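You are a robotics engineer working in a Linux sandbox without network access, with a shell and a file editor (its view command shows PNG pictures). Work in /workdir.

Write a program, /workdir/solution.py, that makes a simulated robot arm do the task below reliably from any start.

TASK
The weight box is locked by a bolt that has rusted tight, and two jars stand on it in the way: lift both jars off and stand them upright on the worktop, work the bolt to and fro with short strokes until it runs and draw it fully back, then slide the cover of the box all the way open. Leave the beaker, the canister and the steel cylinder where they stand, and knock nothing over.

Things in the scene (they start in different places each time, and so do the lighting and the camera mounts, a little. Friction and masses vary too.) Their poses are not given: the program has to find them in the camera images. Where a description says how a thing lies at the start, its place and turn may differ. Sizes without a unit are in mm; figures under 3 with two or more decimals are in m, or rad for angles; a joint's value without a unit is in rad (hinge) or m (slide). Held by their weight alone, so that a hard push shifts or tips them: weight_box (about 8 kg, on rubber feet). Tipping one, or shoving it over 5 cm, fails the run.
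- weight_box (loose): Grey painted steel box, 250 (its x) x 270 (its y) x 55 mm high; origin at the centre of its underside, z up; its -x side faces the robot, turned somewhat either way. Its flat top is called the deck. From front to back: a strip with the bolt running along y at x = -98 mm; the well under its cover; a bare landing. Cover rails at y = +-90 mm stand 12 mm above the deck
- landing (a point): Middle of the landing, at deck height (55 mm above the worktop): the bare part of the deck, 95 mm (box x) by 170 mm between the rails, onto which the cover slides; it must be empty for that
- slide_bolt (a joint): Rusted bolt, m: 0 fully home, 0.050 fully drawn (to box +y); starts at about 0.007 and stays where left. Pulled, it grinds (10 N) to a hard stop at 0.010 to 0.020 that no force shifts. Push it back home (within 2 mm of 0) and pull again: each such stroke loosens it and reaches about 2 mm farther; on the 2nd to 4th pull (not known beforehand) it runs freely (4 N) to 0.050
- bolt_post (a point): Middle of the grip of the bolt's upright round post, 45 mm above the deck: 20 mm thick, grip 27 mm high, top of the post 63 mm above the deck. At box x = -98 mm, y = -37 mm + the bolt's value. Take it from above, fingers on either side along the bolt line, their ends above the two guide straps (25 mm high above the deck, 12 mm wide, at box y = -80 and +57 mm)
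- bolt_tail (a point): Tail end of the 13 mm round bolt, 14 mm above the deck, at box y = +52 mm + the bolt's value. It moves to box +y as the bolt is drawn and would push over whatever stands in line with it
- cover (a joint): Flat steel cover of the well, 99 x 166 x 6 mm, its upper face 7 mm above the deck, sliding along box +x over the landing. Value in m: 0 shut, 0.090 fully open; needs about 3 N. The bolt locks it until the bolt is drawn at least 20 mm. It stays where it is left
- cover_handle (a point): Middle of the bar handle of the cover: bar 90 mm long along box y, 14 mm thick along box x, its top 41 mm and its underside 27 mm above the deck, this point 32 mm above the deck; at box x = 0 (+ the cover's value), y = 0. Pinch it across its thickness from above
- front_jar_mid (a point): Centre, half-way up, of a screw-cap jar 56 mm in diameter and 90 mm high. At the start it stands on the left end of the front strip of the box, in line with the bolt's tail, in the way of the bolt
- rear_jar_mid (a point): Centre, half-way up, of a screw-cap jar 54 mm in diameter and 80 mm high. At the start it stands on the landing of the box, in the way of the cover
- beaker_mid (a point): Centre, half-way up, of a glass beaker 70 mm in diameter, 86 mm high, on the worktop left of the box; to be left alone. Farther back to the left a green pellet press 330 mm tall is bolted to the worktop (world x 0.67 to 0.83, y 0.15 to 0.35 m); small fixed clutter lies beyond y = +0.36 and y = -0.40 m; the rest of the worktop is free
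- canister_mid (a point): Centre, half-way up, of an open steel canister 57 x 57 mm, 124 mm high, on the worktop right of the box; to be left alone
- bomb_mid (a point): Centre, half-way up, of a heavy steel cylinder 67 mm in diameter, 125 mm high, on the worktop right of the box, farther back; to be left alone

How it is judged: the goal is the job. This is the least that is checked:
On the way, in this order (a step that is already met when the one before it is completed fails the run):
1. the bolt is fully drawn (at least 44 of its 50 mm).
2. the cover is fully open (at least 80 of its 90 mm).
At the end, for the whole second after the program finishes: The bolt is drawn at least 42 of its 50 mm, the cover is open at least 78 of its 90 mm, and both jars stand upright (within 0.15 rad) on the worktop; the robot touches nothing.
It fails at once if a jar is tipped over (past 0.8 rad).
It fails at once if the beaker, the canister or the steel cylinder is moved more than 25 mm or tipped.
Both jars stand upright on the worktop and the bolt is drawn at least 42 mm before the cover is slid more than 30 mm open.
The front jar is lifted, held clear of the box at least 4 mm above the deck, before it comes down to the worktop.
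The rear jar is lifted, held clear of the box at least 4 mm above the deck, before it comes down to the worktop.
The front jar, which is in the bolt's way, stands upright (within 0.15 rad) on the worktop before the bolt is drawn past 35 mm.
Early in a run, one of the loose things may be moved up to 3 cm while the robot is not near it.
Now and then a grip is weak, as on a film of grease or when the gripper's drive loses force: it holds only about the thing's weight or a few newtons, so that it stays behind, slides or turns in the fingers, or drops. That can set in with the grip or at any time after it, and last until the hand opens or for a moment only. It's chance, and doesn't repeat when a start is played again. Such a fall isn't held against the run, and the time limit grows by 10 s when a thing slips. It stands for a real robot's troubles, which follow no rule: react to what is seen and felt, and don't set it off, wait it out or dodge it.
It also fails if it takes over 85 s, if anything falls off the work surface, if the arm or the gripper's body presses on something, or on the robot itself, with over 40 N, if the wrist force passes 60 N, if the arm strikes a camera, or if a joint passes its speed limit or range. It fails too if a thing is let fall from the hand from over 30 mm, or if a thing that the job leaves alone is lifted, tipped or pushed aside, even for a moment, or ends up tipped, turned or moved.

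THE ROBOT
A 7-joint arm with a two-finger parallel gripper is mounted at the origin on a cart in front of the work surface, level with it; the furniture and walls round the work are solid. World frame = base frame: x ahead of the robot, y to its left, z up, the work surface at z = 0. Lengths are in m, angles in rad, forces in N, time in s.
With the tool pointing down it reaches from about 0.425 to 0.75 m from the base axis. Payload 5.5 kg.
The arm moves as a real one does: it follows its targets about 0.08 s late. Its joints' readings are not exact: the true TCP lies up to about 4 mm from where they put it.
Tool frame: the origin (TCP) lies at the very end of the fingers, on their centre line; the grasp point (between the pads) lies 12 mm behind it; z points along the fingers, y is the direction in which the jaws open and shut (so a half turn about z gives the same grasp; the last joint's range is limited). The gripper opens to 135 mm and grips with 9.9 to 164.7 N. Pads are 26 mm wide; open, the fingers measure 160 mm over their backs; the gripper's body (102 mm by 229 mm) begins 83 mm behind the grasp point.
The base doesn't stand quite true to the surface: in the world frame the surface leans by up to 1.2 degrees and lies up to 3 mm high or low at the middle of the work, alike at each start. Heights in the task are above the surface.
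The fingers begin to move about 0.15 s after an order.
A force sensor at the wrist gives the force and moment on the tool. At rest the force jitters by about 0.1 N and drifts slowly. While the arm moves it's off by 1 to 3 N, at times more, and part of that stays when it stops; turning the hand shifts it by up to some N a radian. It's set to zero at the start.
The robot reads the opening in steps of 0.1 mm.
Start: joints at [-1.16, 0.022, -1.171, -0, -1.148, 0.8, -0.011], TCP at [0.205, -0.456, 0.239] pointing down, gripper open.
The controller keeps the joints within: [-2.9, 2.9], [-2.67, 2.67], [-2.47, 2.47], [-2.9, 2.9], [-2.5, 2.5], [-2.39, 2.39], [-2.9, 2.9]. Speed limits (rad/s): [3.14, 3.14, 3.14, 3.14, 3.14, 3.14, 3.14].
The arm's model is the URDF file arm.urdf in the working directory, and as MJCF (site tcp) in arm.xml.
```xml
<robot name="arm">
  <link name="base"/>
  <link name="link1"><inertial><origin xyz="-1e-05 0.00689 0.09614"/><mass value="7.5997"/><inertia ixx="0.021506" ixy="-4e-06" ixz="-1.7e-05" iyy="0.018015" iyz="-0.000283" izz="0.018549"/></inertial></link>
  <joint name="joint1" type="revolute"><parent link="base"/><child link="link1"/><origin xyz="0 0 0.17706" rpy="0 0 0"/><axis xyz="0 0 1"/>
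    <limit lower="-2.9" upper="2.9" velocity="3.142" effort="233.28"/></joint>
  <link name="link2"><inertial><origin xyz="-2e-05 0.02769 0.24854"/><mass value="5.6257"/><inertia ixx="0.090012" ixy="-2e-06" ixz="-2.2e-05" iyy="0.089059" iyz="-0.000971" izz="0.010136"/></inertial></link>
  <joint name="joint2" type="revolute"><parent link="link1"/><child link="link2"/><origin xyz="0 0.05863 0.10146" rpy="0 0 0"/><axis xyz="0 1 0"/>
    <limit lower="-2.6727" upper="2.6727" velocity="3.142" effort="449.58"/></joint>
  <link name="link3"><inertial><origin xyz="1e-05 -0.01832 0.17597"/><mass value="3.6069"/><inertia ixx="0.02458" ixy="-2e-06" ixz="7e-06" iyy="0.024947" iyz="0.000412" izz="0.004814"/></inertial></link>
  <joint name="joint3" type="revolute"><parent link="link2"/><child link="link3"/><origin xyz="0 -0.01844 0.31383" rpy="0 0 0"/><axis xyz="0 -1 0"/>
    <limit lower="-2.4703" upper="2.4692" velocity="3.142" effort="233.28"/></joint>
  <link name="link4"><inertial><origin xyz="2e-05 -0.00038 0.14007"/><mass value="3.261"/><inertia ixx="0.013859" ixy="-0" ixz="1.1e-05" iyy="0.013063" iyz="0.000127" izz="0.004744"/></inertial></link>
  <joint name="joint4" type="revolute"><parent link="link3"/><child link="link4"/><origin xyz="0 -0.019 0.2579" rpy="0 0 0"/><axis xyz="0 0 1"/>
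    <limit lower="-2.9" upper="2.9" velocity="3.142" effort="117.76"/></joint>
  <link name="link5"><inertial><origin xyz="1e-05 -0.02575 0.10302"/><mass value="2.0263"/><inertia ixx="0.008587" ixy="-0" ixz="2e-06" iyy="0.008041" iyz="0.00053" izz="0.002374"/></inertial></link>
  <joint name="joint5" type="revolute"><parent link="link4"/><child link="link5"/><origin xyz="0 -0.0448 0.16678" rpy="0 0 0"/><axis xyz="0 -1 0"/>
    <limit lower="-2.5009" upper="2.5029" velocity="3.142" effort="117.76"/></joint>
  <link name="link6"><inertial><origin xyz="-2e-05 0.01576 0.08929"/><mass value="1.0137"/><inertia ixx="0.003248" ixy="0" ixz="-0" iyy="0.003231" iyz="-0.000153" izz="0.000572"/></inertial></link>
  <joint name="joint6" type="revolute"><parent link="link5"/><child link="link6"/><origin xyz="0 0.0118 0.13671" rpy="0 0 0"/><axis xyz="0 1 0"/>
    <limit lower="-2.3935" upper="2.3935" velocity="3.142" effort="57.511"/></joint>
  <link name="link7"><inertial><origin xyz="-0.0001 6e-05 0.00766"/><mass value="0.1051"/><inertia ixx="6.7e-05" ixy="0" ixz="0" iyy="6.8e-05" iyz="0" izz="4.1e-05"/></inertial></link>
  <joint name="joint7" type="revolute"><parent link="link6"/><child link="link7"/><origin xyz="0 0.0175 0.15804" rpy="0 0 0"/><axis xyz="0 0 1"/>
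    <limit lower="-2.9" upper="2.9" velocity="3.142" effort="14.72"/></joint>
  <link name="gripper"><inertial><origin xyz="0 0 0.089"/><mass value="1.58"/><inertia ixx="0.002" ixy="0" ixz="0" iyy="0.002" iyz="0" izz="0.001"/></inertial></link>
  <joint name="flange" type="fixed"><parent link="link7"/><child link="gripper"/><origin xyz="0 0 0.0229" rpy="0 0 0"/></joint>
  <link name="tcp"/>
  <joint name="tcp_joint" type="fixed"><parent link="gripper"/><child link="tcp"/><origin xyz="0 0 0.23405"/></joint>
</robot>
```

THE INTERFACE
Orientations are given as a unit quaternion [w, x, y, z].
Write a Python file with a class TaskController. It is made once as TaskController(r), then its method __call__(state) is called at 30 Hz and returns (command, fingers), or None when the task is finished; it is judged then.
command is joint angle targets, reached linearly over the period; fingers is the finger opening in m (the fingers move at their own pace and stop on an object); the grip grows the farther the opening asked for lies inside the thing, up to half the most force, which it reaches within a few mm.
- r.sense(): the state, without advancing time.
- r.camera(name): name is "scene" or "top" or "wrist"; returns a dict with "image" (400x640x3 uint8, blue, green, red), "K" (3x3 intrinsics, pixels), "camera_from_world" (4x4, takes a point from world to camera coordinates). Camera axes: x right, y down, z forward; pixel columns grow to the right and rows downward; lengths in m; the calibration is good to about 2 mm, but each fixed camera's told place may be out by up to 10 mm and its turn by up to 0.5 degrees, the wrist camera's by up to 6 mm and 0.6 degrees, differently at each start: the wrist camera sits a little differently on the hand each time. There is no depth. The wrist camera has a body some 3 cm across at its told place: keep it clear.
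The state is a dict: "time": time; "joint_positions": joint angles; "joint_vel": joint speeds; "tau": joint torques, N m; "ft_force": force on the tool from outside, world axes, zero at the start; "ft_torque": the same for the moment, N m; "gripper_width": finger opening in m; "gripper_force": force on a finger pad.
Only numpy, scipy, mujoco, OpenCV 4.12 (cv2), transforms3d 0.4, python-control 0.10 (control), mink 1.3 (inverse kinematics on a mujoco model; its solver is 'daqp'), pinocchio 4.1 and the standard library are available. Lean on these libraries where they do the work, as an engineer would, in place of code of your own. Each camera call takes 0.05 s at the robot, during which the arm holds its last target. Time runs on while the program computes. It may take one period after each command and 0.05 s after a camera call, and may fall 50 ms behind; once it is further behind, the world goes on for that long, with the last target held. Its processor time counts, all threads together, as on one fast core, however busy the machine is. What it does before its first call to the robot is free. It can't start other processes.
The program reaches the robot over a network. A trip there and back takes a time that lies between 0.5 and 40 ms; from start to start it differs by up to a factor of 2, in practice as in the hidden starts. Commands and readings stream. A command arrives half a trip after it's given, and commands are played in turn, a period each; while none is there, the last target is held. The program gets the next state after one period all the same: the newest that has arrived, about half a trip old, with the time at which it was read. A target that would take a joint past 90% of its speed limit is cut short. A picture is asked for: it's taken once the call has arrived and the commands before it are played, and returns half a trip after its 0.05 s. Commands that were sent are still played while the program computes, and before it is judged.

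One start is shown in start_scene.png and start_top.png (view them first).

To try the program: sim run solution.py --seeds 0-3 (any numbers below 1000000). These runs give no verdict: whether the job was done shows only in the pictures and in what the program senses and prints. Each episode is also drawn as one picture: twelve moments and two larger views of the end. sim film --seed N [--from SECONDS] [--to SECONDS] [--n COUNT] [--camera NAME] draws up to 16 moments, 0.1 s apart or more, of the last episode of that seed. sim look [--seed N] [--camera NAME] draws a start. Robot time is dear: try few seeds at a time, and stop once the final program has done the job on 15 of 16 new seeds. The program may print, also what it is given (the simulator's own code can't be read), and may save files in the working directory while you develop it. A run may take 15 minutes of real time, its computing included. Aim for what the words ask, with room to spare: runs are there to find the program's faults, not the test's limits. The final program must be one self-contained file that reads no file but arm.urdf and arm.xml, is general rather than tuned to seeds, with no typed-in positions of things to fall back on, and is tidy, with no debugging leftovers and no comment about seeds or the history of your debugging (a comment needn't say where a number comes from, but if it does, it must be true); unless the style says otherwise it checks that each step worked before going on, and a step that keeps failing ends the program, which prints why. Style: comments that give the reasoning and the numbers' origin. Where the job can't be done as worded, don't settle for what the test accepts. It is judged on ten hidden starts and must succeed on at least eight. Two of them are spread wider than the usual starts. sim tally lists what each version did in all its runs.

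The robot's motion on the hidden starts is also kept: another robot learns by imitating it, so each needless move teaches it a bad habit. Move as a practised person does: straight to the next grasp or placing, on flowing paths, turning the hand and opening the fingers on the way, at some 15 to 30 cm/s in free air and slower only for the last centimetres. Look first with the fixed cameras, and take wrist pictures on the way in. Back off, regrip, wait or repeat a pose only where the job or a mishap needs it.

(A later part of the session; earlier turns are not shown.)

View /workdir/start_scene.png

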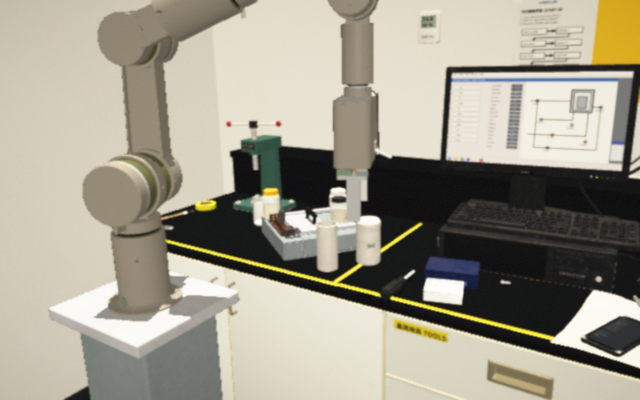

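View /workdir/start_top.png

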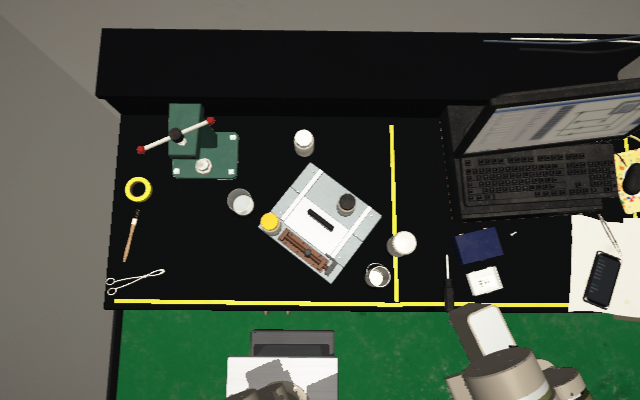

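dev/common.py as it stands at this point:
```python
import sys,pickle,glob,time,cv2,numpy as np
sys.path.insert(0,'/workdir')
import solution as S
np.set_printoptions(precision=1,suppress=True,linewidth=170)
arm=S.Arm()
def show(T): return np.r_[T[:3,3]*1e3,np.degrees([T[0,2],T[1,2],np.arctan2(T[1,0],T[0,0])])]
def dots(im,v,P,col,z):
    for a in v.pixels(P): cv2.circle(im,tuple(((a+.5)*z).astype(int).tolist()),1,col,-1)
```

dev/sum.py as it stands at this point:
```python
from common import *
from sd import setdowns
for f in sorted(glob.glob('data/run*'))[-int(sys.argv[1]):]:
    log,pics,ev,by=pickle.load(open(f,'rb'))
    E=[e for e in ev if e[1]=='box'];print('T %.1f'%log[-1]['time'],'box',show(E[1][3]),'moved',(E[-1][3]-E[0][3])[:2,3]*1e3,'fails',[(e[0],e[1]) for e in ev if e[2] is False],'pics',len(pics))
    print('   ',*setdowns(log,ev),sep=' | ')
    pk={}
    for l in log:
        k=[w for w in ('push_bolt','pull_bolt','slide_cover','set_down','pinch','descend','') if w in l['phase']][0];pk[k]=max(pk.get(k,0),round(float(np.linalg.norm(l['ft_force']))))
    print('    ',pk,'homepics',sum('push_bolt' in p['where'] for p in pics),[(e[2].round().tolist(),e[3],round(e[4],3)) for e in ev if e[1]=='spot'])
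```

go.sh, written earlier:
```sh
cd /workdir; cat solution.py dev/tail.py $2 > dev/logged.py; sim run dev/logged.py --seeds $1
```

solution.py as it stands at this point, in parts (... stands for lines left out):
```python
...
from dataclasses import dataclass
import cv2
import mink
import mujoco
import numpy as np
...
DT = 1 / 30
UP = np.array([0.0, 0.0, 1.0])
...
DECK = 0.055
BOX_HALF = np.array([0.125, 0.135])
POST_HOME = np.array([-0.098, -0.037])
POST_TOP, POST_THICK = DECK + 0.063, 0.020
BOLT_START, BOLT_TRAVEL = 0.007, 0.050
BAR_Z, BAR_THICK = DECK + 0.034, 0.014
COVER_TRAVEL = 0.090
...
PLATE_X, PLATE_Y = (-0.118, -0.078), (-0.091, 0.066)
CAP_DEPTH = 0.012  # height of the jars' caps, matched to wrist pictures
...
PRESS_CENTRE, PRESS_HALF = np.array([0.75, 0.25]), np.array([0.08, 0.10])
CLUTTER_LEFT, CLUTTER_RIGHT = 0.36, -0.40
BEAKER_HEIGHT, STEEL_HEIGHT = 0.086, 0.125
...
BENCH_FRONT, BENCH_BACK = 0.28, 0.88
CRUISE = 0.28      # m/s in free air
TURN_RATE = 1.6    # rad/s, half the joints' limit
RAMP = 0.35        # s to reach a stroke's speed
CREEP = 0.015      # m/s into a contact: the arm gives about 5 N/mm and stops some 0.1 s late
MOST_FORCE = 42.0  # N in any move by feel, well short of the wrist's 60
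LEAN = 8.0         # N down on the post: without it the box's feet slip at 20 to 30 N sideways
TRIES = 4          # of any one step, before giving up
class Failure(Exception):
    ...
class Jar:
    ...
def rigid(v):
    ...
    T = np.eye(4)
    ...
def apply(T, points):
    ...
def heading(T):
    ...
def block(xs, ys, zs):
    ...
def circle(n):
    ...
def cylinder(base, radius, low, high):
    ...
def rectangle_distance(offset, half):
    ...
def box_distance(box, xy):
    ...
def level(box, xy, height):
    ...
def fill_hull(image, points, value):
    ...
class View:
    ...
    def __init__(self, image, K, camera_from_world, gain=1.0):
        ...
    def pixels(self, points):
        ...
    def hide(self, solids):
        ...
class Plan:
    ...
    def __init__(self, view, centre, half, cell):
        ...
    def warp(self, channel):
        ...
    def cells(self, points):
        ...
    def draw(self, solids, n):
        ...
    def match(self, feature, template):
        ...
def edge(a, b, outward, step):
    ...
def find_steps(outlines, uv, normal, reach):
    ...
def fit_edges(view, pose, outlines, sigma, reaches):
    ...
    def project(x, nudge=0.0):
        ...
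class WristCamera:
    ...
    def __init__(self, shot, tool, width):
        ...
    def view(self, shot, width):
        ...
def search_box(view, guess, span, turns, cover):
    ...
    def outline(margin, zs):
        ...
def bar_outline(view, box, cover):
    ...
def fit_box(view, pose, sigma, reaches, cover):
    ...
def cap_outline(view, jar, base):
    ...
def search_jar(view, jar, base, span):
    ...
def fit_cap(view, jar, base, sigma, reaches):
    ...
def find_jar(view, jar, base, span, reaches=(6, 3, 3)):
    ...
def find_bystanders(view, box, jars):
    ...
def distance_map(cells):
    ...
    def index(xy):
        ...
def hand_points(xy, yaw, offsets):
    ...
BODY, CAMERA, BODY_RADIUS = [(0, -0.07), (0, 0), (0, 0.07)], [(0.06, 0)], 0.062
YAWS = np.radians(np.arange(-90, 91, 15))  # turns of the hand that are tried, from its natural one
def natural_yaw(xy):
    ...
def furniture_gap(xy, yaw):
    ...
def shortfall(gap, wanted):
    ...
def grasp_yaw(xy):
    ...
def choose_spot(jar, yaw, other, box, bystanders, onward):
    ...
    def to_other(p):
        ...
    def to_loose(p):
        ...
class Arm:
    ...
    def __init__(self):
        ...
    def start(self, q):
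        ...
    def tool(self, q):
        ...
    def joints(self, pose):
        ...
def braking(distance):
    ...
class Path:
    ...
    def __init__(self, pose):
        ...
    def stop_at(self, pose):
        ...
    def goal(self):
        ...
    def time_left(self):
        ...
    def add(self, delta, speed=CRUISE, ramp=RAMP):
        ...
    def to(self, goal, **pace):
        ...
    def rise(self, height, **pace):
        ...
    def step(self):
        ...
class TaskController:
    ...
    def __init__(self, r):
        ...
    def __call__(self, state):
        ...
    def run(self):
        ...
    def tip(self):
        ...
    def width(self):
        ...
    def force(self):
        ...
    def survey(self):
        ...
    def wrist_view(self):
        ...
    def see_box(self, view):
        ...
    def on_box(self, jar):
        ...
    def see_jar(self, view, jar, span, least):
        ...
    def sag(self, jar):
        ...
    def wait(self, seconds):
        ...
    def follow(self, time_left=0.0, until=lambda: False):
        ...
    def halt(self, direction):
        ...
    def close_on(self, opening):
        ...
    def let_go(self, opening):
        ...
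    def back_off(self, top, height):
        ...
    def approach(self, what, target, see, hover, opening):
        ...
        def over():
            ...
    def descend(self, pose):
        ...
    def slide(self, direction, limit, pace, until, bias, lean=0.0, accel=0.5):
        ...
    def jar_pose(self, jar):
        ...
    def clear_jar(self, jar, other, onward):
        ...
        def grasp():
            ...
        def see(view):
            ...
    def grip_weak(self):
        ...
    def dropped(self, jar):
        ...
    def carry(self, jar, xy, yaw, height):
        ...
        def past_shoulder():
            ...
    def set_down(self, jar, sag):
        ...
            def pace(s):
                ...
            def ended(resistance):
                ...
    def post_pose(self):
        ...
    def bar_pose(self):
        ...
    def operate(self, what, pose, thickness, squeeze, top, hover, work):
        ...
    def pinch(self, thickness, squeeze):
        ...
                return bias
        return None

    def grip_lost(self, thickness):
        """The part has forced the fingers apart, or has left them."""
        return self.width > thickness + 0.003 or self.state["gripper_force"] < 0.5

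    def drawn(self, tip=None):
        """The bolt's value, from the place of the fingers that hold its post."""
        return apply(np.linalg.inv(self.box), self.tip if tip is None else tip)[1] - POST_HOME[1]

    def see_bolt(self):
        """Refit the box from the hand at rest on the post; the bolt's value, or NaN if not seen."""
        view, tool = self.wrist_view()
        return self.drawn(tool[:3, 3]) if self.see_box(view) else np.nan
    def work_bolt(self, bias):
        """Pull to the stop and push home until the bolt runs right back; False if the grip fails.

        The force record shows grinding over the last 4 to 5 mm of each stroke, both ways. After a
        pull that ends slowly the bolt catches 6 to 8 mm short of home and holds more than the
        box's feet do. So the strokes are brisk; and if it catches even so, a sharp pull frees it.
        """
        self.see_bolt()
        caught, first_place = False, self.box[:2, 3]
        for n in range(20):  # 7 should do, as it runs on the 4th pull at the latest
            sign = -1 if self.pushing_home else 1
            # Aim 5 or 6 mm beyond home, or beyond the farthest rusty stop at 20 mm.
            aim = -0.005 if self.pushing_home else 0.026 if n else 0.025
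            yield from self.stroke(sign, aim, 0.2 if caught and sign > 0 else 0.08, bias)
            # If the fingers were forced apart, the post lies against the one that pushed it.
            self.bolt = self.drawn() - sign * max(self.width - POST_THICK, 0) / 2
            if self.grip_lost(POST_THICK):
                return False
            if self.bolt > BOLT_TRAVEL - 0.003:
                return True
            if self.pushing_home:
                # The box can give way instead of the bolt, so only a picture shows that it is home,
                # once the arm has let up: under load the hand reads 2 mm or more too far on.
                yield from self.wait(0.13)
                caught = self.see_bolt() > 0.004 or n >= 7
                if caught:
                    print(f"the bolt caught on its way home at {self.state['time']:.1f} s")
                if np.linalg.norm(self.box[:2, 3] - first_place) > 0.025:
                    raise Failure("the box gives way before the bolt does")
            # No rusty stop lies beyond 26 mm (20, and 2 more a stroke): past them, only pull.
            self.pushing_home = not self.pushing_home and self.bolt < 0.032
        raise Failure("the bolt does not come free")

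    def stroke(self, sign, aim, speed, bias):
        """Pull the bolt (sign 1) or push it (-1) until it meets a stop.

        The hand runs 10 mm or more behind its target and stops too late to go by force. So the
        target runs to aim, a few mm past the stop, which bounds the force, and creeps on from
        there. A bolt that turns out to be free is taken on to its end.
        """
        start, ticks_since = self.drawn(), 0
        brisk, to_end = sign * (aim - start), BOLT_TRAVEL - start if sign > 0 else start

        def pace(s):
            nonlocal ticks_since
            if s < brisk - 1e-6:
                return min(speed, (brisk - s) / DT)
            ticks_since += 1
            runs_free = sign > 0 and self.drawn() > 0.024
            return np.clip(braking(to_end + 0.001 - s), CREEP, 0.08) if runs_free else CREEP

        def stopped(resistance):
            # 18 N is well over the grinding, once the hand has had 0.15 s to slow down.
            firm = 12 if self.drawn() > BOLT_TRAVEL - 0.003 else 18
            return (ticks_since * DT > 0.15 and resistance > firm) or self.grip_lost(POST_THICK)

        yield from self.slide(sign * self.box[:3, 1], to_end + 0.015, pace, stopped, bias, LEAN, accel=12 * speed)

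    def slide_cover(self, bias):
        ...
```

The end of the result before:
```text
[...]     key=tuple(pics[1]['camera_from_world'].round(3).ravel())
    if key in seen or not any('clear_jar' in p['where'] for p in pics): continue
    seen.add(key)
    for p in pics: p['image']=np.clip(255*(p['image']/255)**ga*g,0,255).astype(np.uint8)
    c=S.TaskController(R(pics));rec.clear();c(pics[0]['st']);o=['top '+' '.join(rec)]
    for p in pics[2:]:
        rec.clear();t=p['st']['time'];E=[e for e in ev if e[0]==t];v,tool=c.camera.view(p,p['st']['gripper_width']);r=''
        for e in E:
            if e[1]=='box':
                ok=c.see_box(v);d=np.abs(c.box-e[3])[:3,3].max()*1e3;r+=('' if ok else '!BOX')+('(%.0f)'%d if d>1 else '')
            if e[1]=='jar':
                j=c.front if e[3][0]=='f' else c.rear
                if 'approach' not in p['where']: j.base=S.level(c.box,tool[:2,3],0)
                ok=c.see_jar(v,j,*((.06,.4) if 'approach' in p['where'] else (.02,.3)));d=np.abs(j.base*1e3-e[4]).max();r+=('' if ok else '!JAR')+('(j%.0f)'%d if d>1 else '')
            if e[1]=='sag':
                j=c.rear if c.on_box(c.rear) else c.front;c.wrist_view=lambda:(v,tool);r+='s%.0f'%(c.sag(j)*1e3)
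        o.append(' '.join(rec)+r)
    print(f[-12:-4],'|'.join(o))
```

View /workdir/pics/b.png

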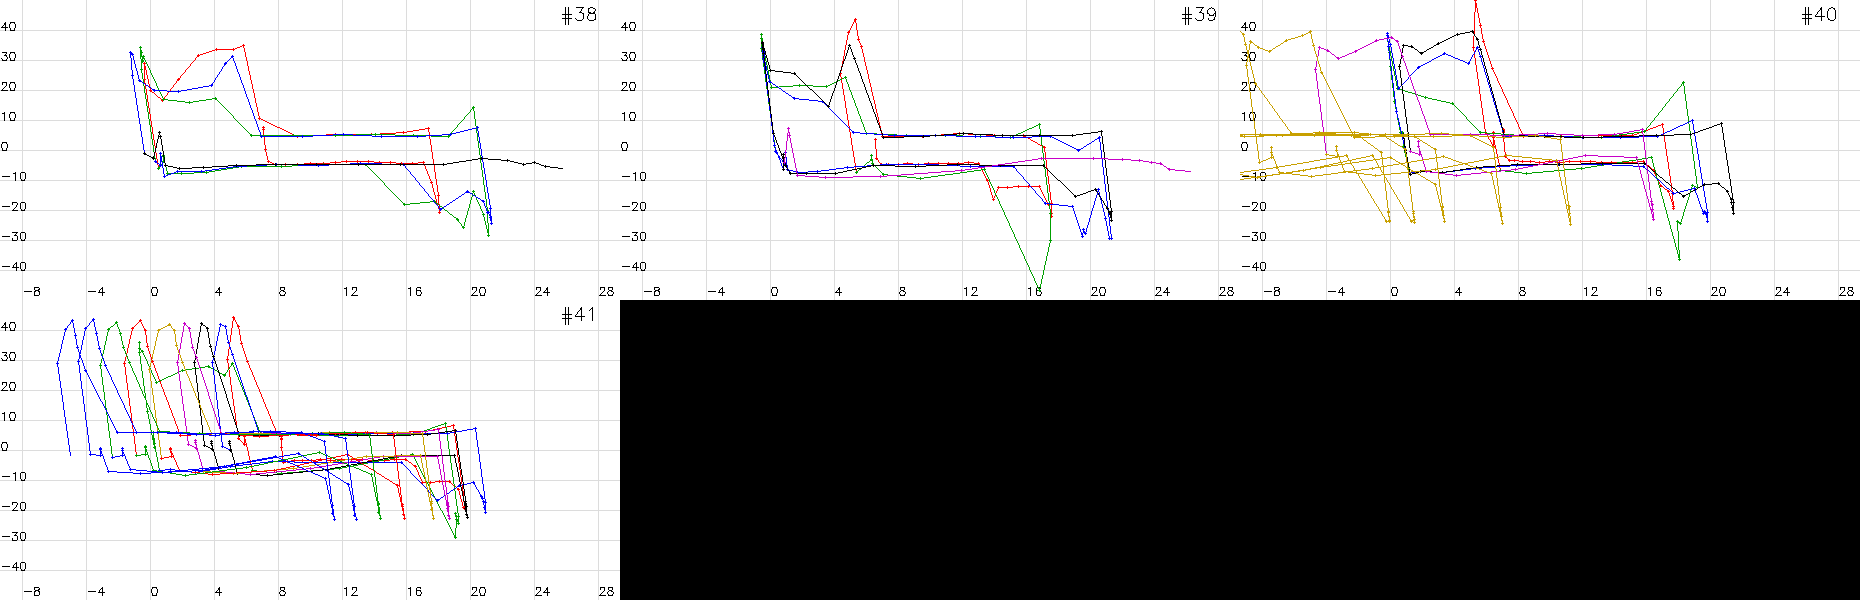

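```bash
cd /workdir && cat > dev/pulls.py <<'E'
from common import *
fs=sorted(glob.glob('data/run*'))
for n in range(int(sys.argv[1]),min(len(fs),int(sys.argv[2]))):
    log,pics,ev=pickle.load(open(fs[n],'rb'))[:3]
    L=[l for l in log if 'work_bolt' in l['phase']]
    if not L: continue
    R=[]
    for l in L:
        B=[e for e in ev if e[1]=='box' and e[0]<=l['time']][-1][3];Bi=np.linalg.inv(B)
        R.append((l['time'],S.apply(Bi,l['tip'])[1]*1e3+37,S.apply(Bi,l['cmd'][:3])[1]*1e3+37,l['ft_force']@B[:3,1]))
    R=np.array(R);hi=R[:,1]>12;ed=np.flatnonzero(np.diff(hi.astype(int)))+1;o=[]
    for k,a in enumerate(ed):
        b=ed[k+1] if k+1<len(ed) else len(R)
        if hi[a]:
            r=R[a:b]
            if r[:,1].max()>26: o.append('FREE(%.0f)'%r[:9,3].min());break
            v=np.diff(r[:,2])*30; j=np.flatnonzero(v<20)[0]
            i=r[:,3].argmin();end=r[:,1].max();m=np.flatnonzero(r[:,1]>end-1.2)[0]
            vv=(r[m,1]-R[a+m-1,1])/(r[m,0]-R[a+m-1,0]+1e-6)
            o.append('aim%.1f end%.1f v%.0f F%.0f'%(r[j,2],end,vv,r[i,3]))
        else:
            r=R[a:b];c=r[r[:,1]>3];o.append('>> %.0f/%.0f to %.1f |'%(c[:,3].max(),r[:,3].max(),r[:,1].min()))
    print('#%d'%n,' '.join(o)[:330])
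E
python dev/pulls.py 17 50
```

```text
#17 aim27.7 end19.7 v58 F-39 >> 8/23 to -0.9 | FREE(-38)
#18 aim27.7 end22.3 v18 F-33 >> 19/24 to -1.1 | FREE(-30)
#19 aim27.8 end21.7 v25 F-37 >> 33/45 to -0.7 | aim30.3 end25.1 v27 F-36 >> 38/38 to -0.7 | FREE(-32)
#20 aim27.7 end19.3 v33 F-34 >> 18/30 to -0.5 | aim26.3 end21.5 v30 F-33 >> 19/26 to -0.2 | aim26.4 end23.8 v35 F-29 >> 5/23 to -0.1 | FREE(-5)
#21 aim25.7 end19.9 v21 F-36 >> 19/23 to -0.9 | FREE(-30)
#22 aim25.7 end20.7 v37 F-33 >> 14/21 to -0.8 | FREE(-26)
#23 aim25.7 end19.2 v31 F-34 >> 17/22 to -0.2 | aim23.9 end21.3 v20 F-26 >> 17/28 to -0.3 | aim23.7 end21.3 v44 F-21 >> 34/34 to 0.1 | FREE(-6)
#24 aim25.8 end19.6 v10 F-33 >> 33/41 to -1.0 | aim25.7 end21.9 v25 F-29 >> 16/34 to -0.8 | aim25.9 end22.8 v30 F-29 >> 11/29 to -0.6 | FREE(-5)
#25 aim25.5 end19.6 v37 F-35 >> 6/19 to -1.8 | FREE(-29)
#26 aim25.9 end20.6 v29 F-38 >> 16/32 to 0.0 | aim24.2 end21.4 v7 F-29 >> 19/24 to 0.1 | aim24.2 end21.7 v41 F-25 >> 30/30 to 0.1 | FREE(-7)
#27 aim25.7 end20.2 v32 F-29 >> 13/18 to -1.0 | aim26.1 end22.0 v3 F-27 >> 12/20 to -0.5 | FREE(-6)
#28 aim25.7 end18.8 v47 F-27 >> 14/36 to -1.0 | aim25.8 end19.2 v37 F-26 >> 26/34 to -0.9 | aim25.8 end20.9 v27 F-20 >> 37/38 to -1.0 | FREE(-4)
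#29 aim25.8 end19.3 v56 F-26 >> 18/35 to -0.9 | aim25.7 end19.2 v38 F-25 >> 19/31 to -1.7 | aim26.2 end20.7 v40 F-21 >> 35/35 to -4.2 | FREE(-5)
#30 aim26.2 end21.9 v30 F-20 >> 45/45 to 3.5 | aim25.8 end16.7 v73 F-35 >> 6/41 to 1.9 | aim24.7 end17.1 v65 F-28 >> 14/40 to 2.5 | aim24.4 end16.9 v56 F-29 >> 13/40 to 2.4 | aim24.3 end17.0 v57 F-29 >> 12/41 to 2.4 | aim24.2 end17.0 v57 F-29 >> 12/41 to 2.4 | aim24.2 end16.9 v57 F-29 >> 11/41 to 2.4 | aim24.2 end16.9 v56 F-29 >> 11
#31 aim22.1 end18.1 v19 F-22 >> 30/30 to 6.2 |
#32 aim15.3 end18.6 v18 F-20 >> 31/31 to 4.8 |
#33 aim22.1 end18.1 v19 F-22 >> 28/28 to 6.3 | aim22.2 end18.5 v106 F-34 >> 28/28 to 6.4 | aim22.3 end18.6 v106 F-24 >> 35/35 to 4.1 | aim24.0 end19.3 v101 F-36 >> 40/40 to 4.4 |
#34 aim15.3 end18.6 v18 F-20 >> 16/16 to 5.4 | aim22.9 end19.2 v93 F-29 >> 14/14 to 5.4 | aim23.0 end19.3 v47 F-34 >> 18/18 to 5.1 | aim23.7 end19.9 v31 F-26 >> 27/27 to 4.3 |
#35 aim22.1 end18.1 v19 F-22 >> 51/51 to 4.0 | aim23.9 end20.2 v6 F-42 >> 22/25 to 1.2 |
#36 aim17.0 end18.0 v14 F-23 >> 53/53 to 4.5 | aim24.5 end19.8 v21 F-29 >> 22/27 to 1.0 |
#37 aim15.3 end18.6 v18 F-20 >> 40/40 to 4.5 | aim23.6 end20.9 v29 F-30 >> 18/18 to 0.1 |
#38 aim18.9 end18.1 v20 F-21 >> 35/35 to -0.3 | aim25.2 end21.9 v19 F-28 >> 17/34 to 0.1 | aim24.7 end22.0 v30 F-24 >> 31/32 to -0.5 | FREE(-6)
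#39 aim22.5 end17.6 v20 F-22 >> 43/43 to 4.4 | aim26.1 end18.9 v103 F-47 >> 24/38 to 0.8 | aim24.5 end21.6 v23 F-30 >> 16/34 to -0.1 | aim24.9 end21.6 v38 F-24 >> 35/36 to -0.2 | FREE(-7)
#40 aim19.0 end17.7 v14 F-19 >> 50/50 to 5.2 | aim26.2 end19.6 v52 F-36 >> 15/37 to 0.3 | aim25.1 end20.1 v39 F-24 >> 34/39 to 0.1 | aim24.9 end21.7 v25 F-21 >> 40/40 to 0.8 | aim26.4 end22.0 v95 F-23 >> 37/37 to 0.8 | aim26.4 end22.1 v94 F-25 >> 39/39 to 1.8 | aim26.1 end22.2 v89 F-25 >> 40/40 to 2.5 | aim25.9 end22.2 v85 F-23 >> 4
#41 aim19.3 end19.6 v18 F-20 >> 44/44 to 4.9 | aim26.6 end20.1 v80 F-29 >> 29/36 to 0.2 | aim25.1 end21.7 v26 F-21 >> 42/42 to 4.6 | aim26.7 end21.9 v100 F-22 >> 42/42 to 4.8 | aim26.7 end21.8 v100 F-23 >> 42/42 to 4.8 | aim26.6 end21.8 v101 F-23 >> 42/42 to 4.0 | aim26.9 end21.8 v93 F-23 >> 43/43 to 4.3 | aim26.7 end21.8 v96 F-23 >
```

```bash
cd /workdir && python - <<'E'
s=open('solution.py').read()
def rep(a,b):
    global s
    assert s.count(a)==1,a
    s=s.replace(a,b)
i=s.index('        caught, first_place = False'); j=s.index('    def stroke(')
s=s[:i]+'''        first_place, last_stop, catches = self.box[:2, 3], 0.020, 0
        for n in range(20):  # 7 should do, as it runs on the 4th pull at the latest
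            # The arm gives about 5 N/mm, so a pull that aims 6 to 8 mm past a rusty stop (felt at
            # 17 to 21 mm, the first the nearest) meets it with some 30 N, and a sharp one with 40.
            if self.pushing_home:
                sign, aim, speed = -1, -0.003, 0.08
            elif catches:
                sign, aim, speed = 1, last_stop + min(0.007 + 0.0015 * catches, 0.011), 0.2
            else:
                sign, aim, speed = 1, 0.027 if n else 0.0255, 0.08
            yield from self.stroke(sign, aim, speed, bias)
            # If the fingers were forced apart, the post lies against the one that pushed it.
            self.bolt = self.drawn(self.tip) - sign * max(self.width - POST_THICK, 0) / 2
            if self.grip_lost(POST_THICK):
                return False
            if self.bolt > BOLT_TRAVEL - 0.003:
                return True
            if self.pushing_home:
                # The box can give way instead of the bolt, so only a picture shows that it is home,
                # once the arm has let up: under load the hand reads 2 mm or more too far on.
                yield from self.wait(0.13)
                catches = catches + 1 if self.see_bolt() > 0.004 or n > 6 else 0
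                if catches:
                    print(f"the bolt is catching at {self.state['time']:.1f} s")
                if np.linalg.norm(self.box[:2, 3] - first_place) > 0.025:
                    raise Failure("the box gives way before the bolt does")
            else:
                last_stop = min(self.bolt, 0.022)
            # No rusty stop lies beyond 26 mm (20, and 2 more a stroke): past them, only pull.
            self.pushing_home = not self.pushing_home and self.bolt < 0.032
        raise Failure("the bolt does not come free")

'''+s[j:]
rep('''    def drawn(self, tip=None):
        """The bolt's value, from the place of the fingers that hold its post."""
        return apply(np.linalg.inv(self.box), self.tip if tip is None else tip)[1] - POST_HOME[1]''','''    def drawn(self, tip):
        """The bolt's value, from the place of the fingers that hold its post."""
        return apply(np.linalg.inv(self.box), tip)[1] - POST_HOME[1]''')
rep("start, ticks_since = self.drawn(), 0","start, ticks_since = self.drawn(self.path.pose[:3]), 0")
s=s.replace("self.drawn()","self.drawn(self.tip)")
open('solution.py','w').write(s)
E
sed -i 's/s.drawn()/s.drawn(s.tip)/' dev/x1.py dev/x2.py
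bash dev/go.sh 100,4,0 dev/x2.py; python dev/pulls.py 42 50
```

```text
seed 100: ran (9.23 s)
  peaks (forces smoothed over 0.04 s; joint_speed as a share of its limit): {'wrist_N': 43.85, 'joint_speed': 0.22}
  printed:
    seen 8.2
    seen 6.6
    the bolt is catching at 4.8 s
    seen 0.9
    seen 0.9
    stopped at 7.9 s: probe free
seed 4: ran (9.94 s)
  peaks (forces smoothed over 0.04 s; joint_speed as a share of its limit): {'wrist_N': 50.14, 'joint_speed': 0.2}
  printed:
    seen 7.1
    seen 6.8
    the bolt is catching at 4.7 s
    seen 1.0
    seen 0.9
    seen 1.2
    the bolt is catching at 8.2 s
    stopped at 8.6 s: probe free
seed 0: ran (9.12 s)
  peaks (forces smoothed over 0.04 s; joint_speed as a share of its limit): {'wrist_N': 41.22, 'joint_speed': 0.21}
  printed:
    seen 6.6
    seen 7.4
    the bolt is catching at 4.8 s
    seen 1.1
    seen 0.9
    stopped at 7.8 s: probe free
seed 0 drawn, picture: /workdir/pics/film_49_0.png
seed 4 drawn, picture: /workdir/pics/film_49_4.png
seed 100 drawn, picture: /workdir/pics/film_49_100.png
3 run
#42 aim22.6 end17.7 v20 F-23 >> 41/41 to 5.0 | aim27.2 end20.6 v38 F-50 >> 17/32 to 1.0 | aim27.2 end21.8 v19 F-38 >> 17/27 to -0.0 | FREE(-29)
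#43 aim19.3 end19.6 v18 F-20 >> 41/41 to 5.5 | aim28.6 end22.8 v22 F-39 >> 19/32 to 0.8 | aim27.0 end22.0 v34 F-23 >> 31/31 to 0.2 | FREE(-6)
#44 aim19.0 end17.7 v14 F-19 >> 45/45 to 5.5 | aim27.2 end19.6 v57 F-38 >> 16/34 to 0.7 | aim27.0 end21.9 v24 F-28 >> 17/31 to 0.3 | aim27.0 end22.0 v34 F-24 >> 33/33 to 0.3 | FREE(-7)
```

```bash
cd /workdir && bash dev/go.sh 100,201,202,203; python dev/sum.py 4; python dev/pulls.py 45 50; python dev/replay.py 1.4 0.85 | cut -c1-150
```

```text
seed 100: ran (31.51 s)
  peaks (forces smoothed over 0.04 s; joint_speed as a share of its limit): {'wrist_N': 37.0, 'joint_speed': 0.51}
  printed:
    the grip on the rear jar failed at 7.1 s
    done at 30.2 s: bolt 50 mm, cover 90 mm
seed 201: ran (27.24 s)
  peaks (forces smoothed over 0.04 s; joint_speed as a share of its limit): {'wrist_N': 32.64, 'joint_speed': 0.53}
  printed:
    done at 25.9 s: bolt 50 mm, cover 91 mm
seed 202: ran (26.77 s)
  peaks (forces smoothed over 0.04 s; joint_speed as a share of its limit): {'wrist_N': 36.89, 'joint_speed': 0.5}
  printed:
    done at 25.4 s: bolt 50 mm, cover 91 mm
seed 203: ran (27.95 s)
  peaks (forces smoothed over 0.04 s; joint_speed as a share of its limit): {'wrist_N': 32.59, 'joint_speed': 0.5}
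  printed:
    done at 26.6 s: bolt 51 mm, cover 90 mm
seed 100 drawn, picture: /workdir/pics/film_53_100.png
seed 201 drawn, picture: /workdir/pics/film_53_201.png
seed 202 drawn, picture: /workdir/pics/film_53_202.png
seed 203 drawn, picture: /workdir/pics/film_53_203.png
4 run
T 25.9 box [536.5 -23.2  -7.6   0.3   0.5  -4.4] moved [-1.9  0. ] fails [] pics 16
    | r True xy(574,201) dz -2.1 sag [-0.8  0.4] w 52.2..52.2 gmin 82 | f True xy(378,277) dz -2.6 sag [0.4 2.3] w 53.6..53.6 gmin 82
     {'': 34, 'descend': 3, 'set_down': 4, 'pinch': 5, 'slide_cover': 19} homepics 0 [([575.0, 200.0], 184, np.float64(0.105)), ([380.0, 275.0], 156, np.float64(0.114))]
T 25.4 box [554.2 -51.6  -6.5   0.1   0.9  15.9] moved [-1.3 -0.3] fails [] pics 16
    | r True xy(559,186) dz -0.8 sag [0.2 0.6] w 52.0..52.0 gmin 82 | f True xy(393,-189) dz -0.0 sag [1.7 3.3] w 53.5..53.5 gmin 82
     {'': 38, 'descend': 3, 'set_down': 5, 'pinch': 4, 'slide_cover': 19} homepics 0 [([560.0, 185.0], 183, np.float64(0.105)), ([395.0, -190.0], 199, np.float64(0.146))]
T 26.6 box [555.1 -38.8  -6.5   0.7   0.7  17.9] moved [-0.8 -0.2] fails [] pics 16
    | r True xy(544,202) dz -4.1 sag [-1.1  0.4] w 52.2..52.6 gmin 33 | f True xy(380,-219) dz 0.3 sag [-0.6  1.6] w 53.6..53.6 gmin 82
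     {'': 34, 'descend': 3, 'set_down': 9, 'pinch': 5, 'slide_cover': 19} homepics 0 [([545.0, 200.0], 200, np.float64(0.105)), ([380.0, -220.0], 195, np.float64(0.108))]
T 30.2 box [ 573.7 -139.5   -6.     0.3    0.6   -0.6] moved [-3.4 -2.3] fails [] pics 18
    | r True xy(656,-143) dz -9.8 sag [29.4] w 51.7..52.5 gmin 7 | r True xy(650,52) dz -2.9 sag [-2.6 -2.6] w 51.7..51.7 gmin 82 | f True xy(426,96) dz 0.5 sag [-0.5  1.9] w 54.2..53.5 gmin 8
     {'': 42, 'descend': 3, 'set_down': 5, 'pinch': 6, 'slide_cover': 19} homepics 0 [([650.0, 50.0], 274, np.float64(0.105)), ([650.0, 50.0], 274, np.float64(0.105)), ([425.0, 95.0], 178, np.float64(0.114))]
#45 aim25.5 end19.5 v55 F-34 >> 19/29 to -0.3 | aim26.7 end21.6 v29 F-33 >> 18/27 to 0.1 | FREE(-31)
#46 aim25.5 end19.1 v30 F-36 >> 15/20 to -0.4 | aim26.8 end21.7 v38 F-34 >> 17/20 to -0.0 | FREE(-32)
#47 aim25.5 end20.1 v19 F-32 >> 16/20 to 0.5 | aim27.0 end23.1 v28 F-30 >> 17/25 to 1.1 | FREE(-28)
#48 aim25.5 end19.1 v30 F-22 >> 36/36 to -0.4 | aim27.5 end21.0 v39 F-21 >> 37/37 to -0.6 | FREE(-4)
stopped at 0.0 s: the box and its jars are not to be made out from the top camera
Traceback (most recent call last):
  File "/workdir/dev/replay.py", line 23, in <module>
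    ok=c.see_box(v);d=np.abs(c.box-e[3])[:3,3].max()*1e3;r+=('' if ok else '!BOX')+('(%.0f)'%d if d>1 else '')
  File "/workdir/solution.py", line 645, in see_box
    self.bystanders = self.bystanders + (box - self.box)[:2, 3]
                      ~~~~~~~~~~~~~~~~^~~~~~~~~~~~~~~~~~~~~~~~~
TypeError: unsupported operand type(s) for +: 'NoneType' and 'float'
```

```bash
cd /workdir && cat > dev/top.py <<'E'
from common import *
class R:
    def __init__(s,p): s.p=p
    def camera(s,n): return [p for p in s.p if p['name']==n][0]
fj=S.find_jar;fb=S.fit_box;rec=[]
def fj2(*a): o=fj(*a);rec.append('%.2f'%o[1]);return o
def fb2(*a): o=fb(*a);rec.append('B%d'%o[1]);return o
S.find_jar=fj2;S.fit_box=fb2
seen=set();ims=[]
for f in sorted(glob.glob('data/run*'))[::-1]:
    log,pics,ev,by=pickle.load(open(f,'rb'))
    key=tuple(pics[1]['camera_from_world'].round(3).ravel())
    if key in seen: continue
    seen.add(key);o=[];ref=None
    for g,ga in ((1,1),(1.4,.85),(1.25,1),(.6,1)):
        P=[dict(p,image=np.clip(255*(p['image']/255)**ga*g,0,255).astype(np.uint8)) for p in pics[:2]]
        c=S.TaskController(R(P));rec.clear()
        import io,contextlib
        with contextlib.redirect_stdout(io.StringIO()): r=c(pics[0]['st'])
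        v=np.r_[c.box[:2,3],c.front.base[:2],c.rear.base[:2]]
        if ref is None: ref=v
        o.append(' '.join(rec)+' d%.0f'%(np.abs(v-ref).max()*1e3))
        if r is None and len(ims)<4: ims+=[pics[1]['image'],P[1]['image']]
    print(f[-10:-4],' | '.join(o))
if ims: cv2.imwrite('pics/a.png',np.vstack([np.hstack(ims[i:i+2]) for i in range(0,len(ims),2)]))
E
python dev/top.py
```

View /workdir/pics/a.png

View /workdir/pics/film_53_100.png

```text
185326 B219 1.00 1.00 d0 | B195 0.33 0.90 B197 0.06 0.92 B54 0.00 0.33 B195 0.00 0.92 d1 | B210 1.00 0.98 d0 | B215 1.00 1.00 d0
700920 B272 1.00 0.94 d0 | B272 0.75 0.96 d0 | B273 1.00 0.94 d0 | B274 1.00 0.94 d0
233850 B267 1.00 1.00 d0 | B269 1.00 1.00 d0 | B270 1.00 1.00 d0 | B267 1.00 1.00 d0
877980 B231 1.00 1.00 d0 | B222 0.67 0.96 d1 | B242 1.00 1.00 d0 | B231 1.00 1.00 d0
879674 B227 1.00 0.98 d0 | B256 0.56 0.94 d0 | B234 1.00 0.98 d0 | B227 1.00 0.98 d0
890889 B266 1.00 1.00 d0 | B264 0.96 0.96 d0 | B266 1.00 0.98 d0 | B265 1.00 1.00 d0
467742 B225 1.00 0.98 d0 | B52 0.00 0.35 B231 0.00 0.96 B48 0.00 0.31 B231 0.00 0.96 d1 | B217 1.00 0.94 d1 | B217 1.00 0.98 d0
779034 B240 1.00 1.00 d0 | B215 1.00 1.00 d1 | B235 1.00 1.00 d0 | B218 1.00 1.00 d0
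489005 B241 1.00 0.98 d0 | B231 0.52 0.96 d1 | B245 1.00 0.98 d0 | B226 1.00 0.98 d0
285764 B272 1.00 1.00 d0 | B274 1.00 0.96 d0 | B273 1.00 1.00 d0 | B272 1.00 1.00 d0
339200 B229 1.00 0.98 d0 | B251 0.88 0.98 d1 | B231 1.00 0.98 d0 | B228 1.00 0.98 d0
341957 B272 1.00 0.96 d0 | B274 1.00 0.98 d0 | B274 1.00 0.96 d0 | B273 1.00 0.94 d0
312558 B222 1.00 1.00 d0 | B230 0.58 0.81 d1 | B225 1.00 1.00 d0 | B222 1.00 1.00 d0
```

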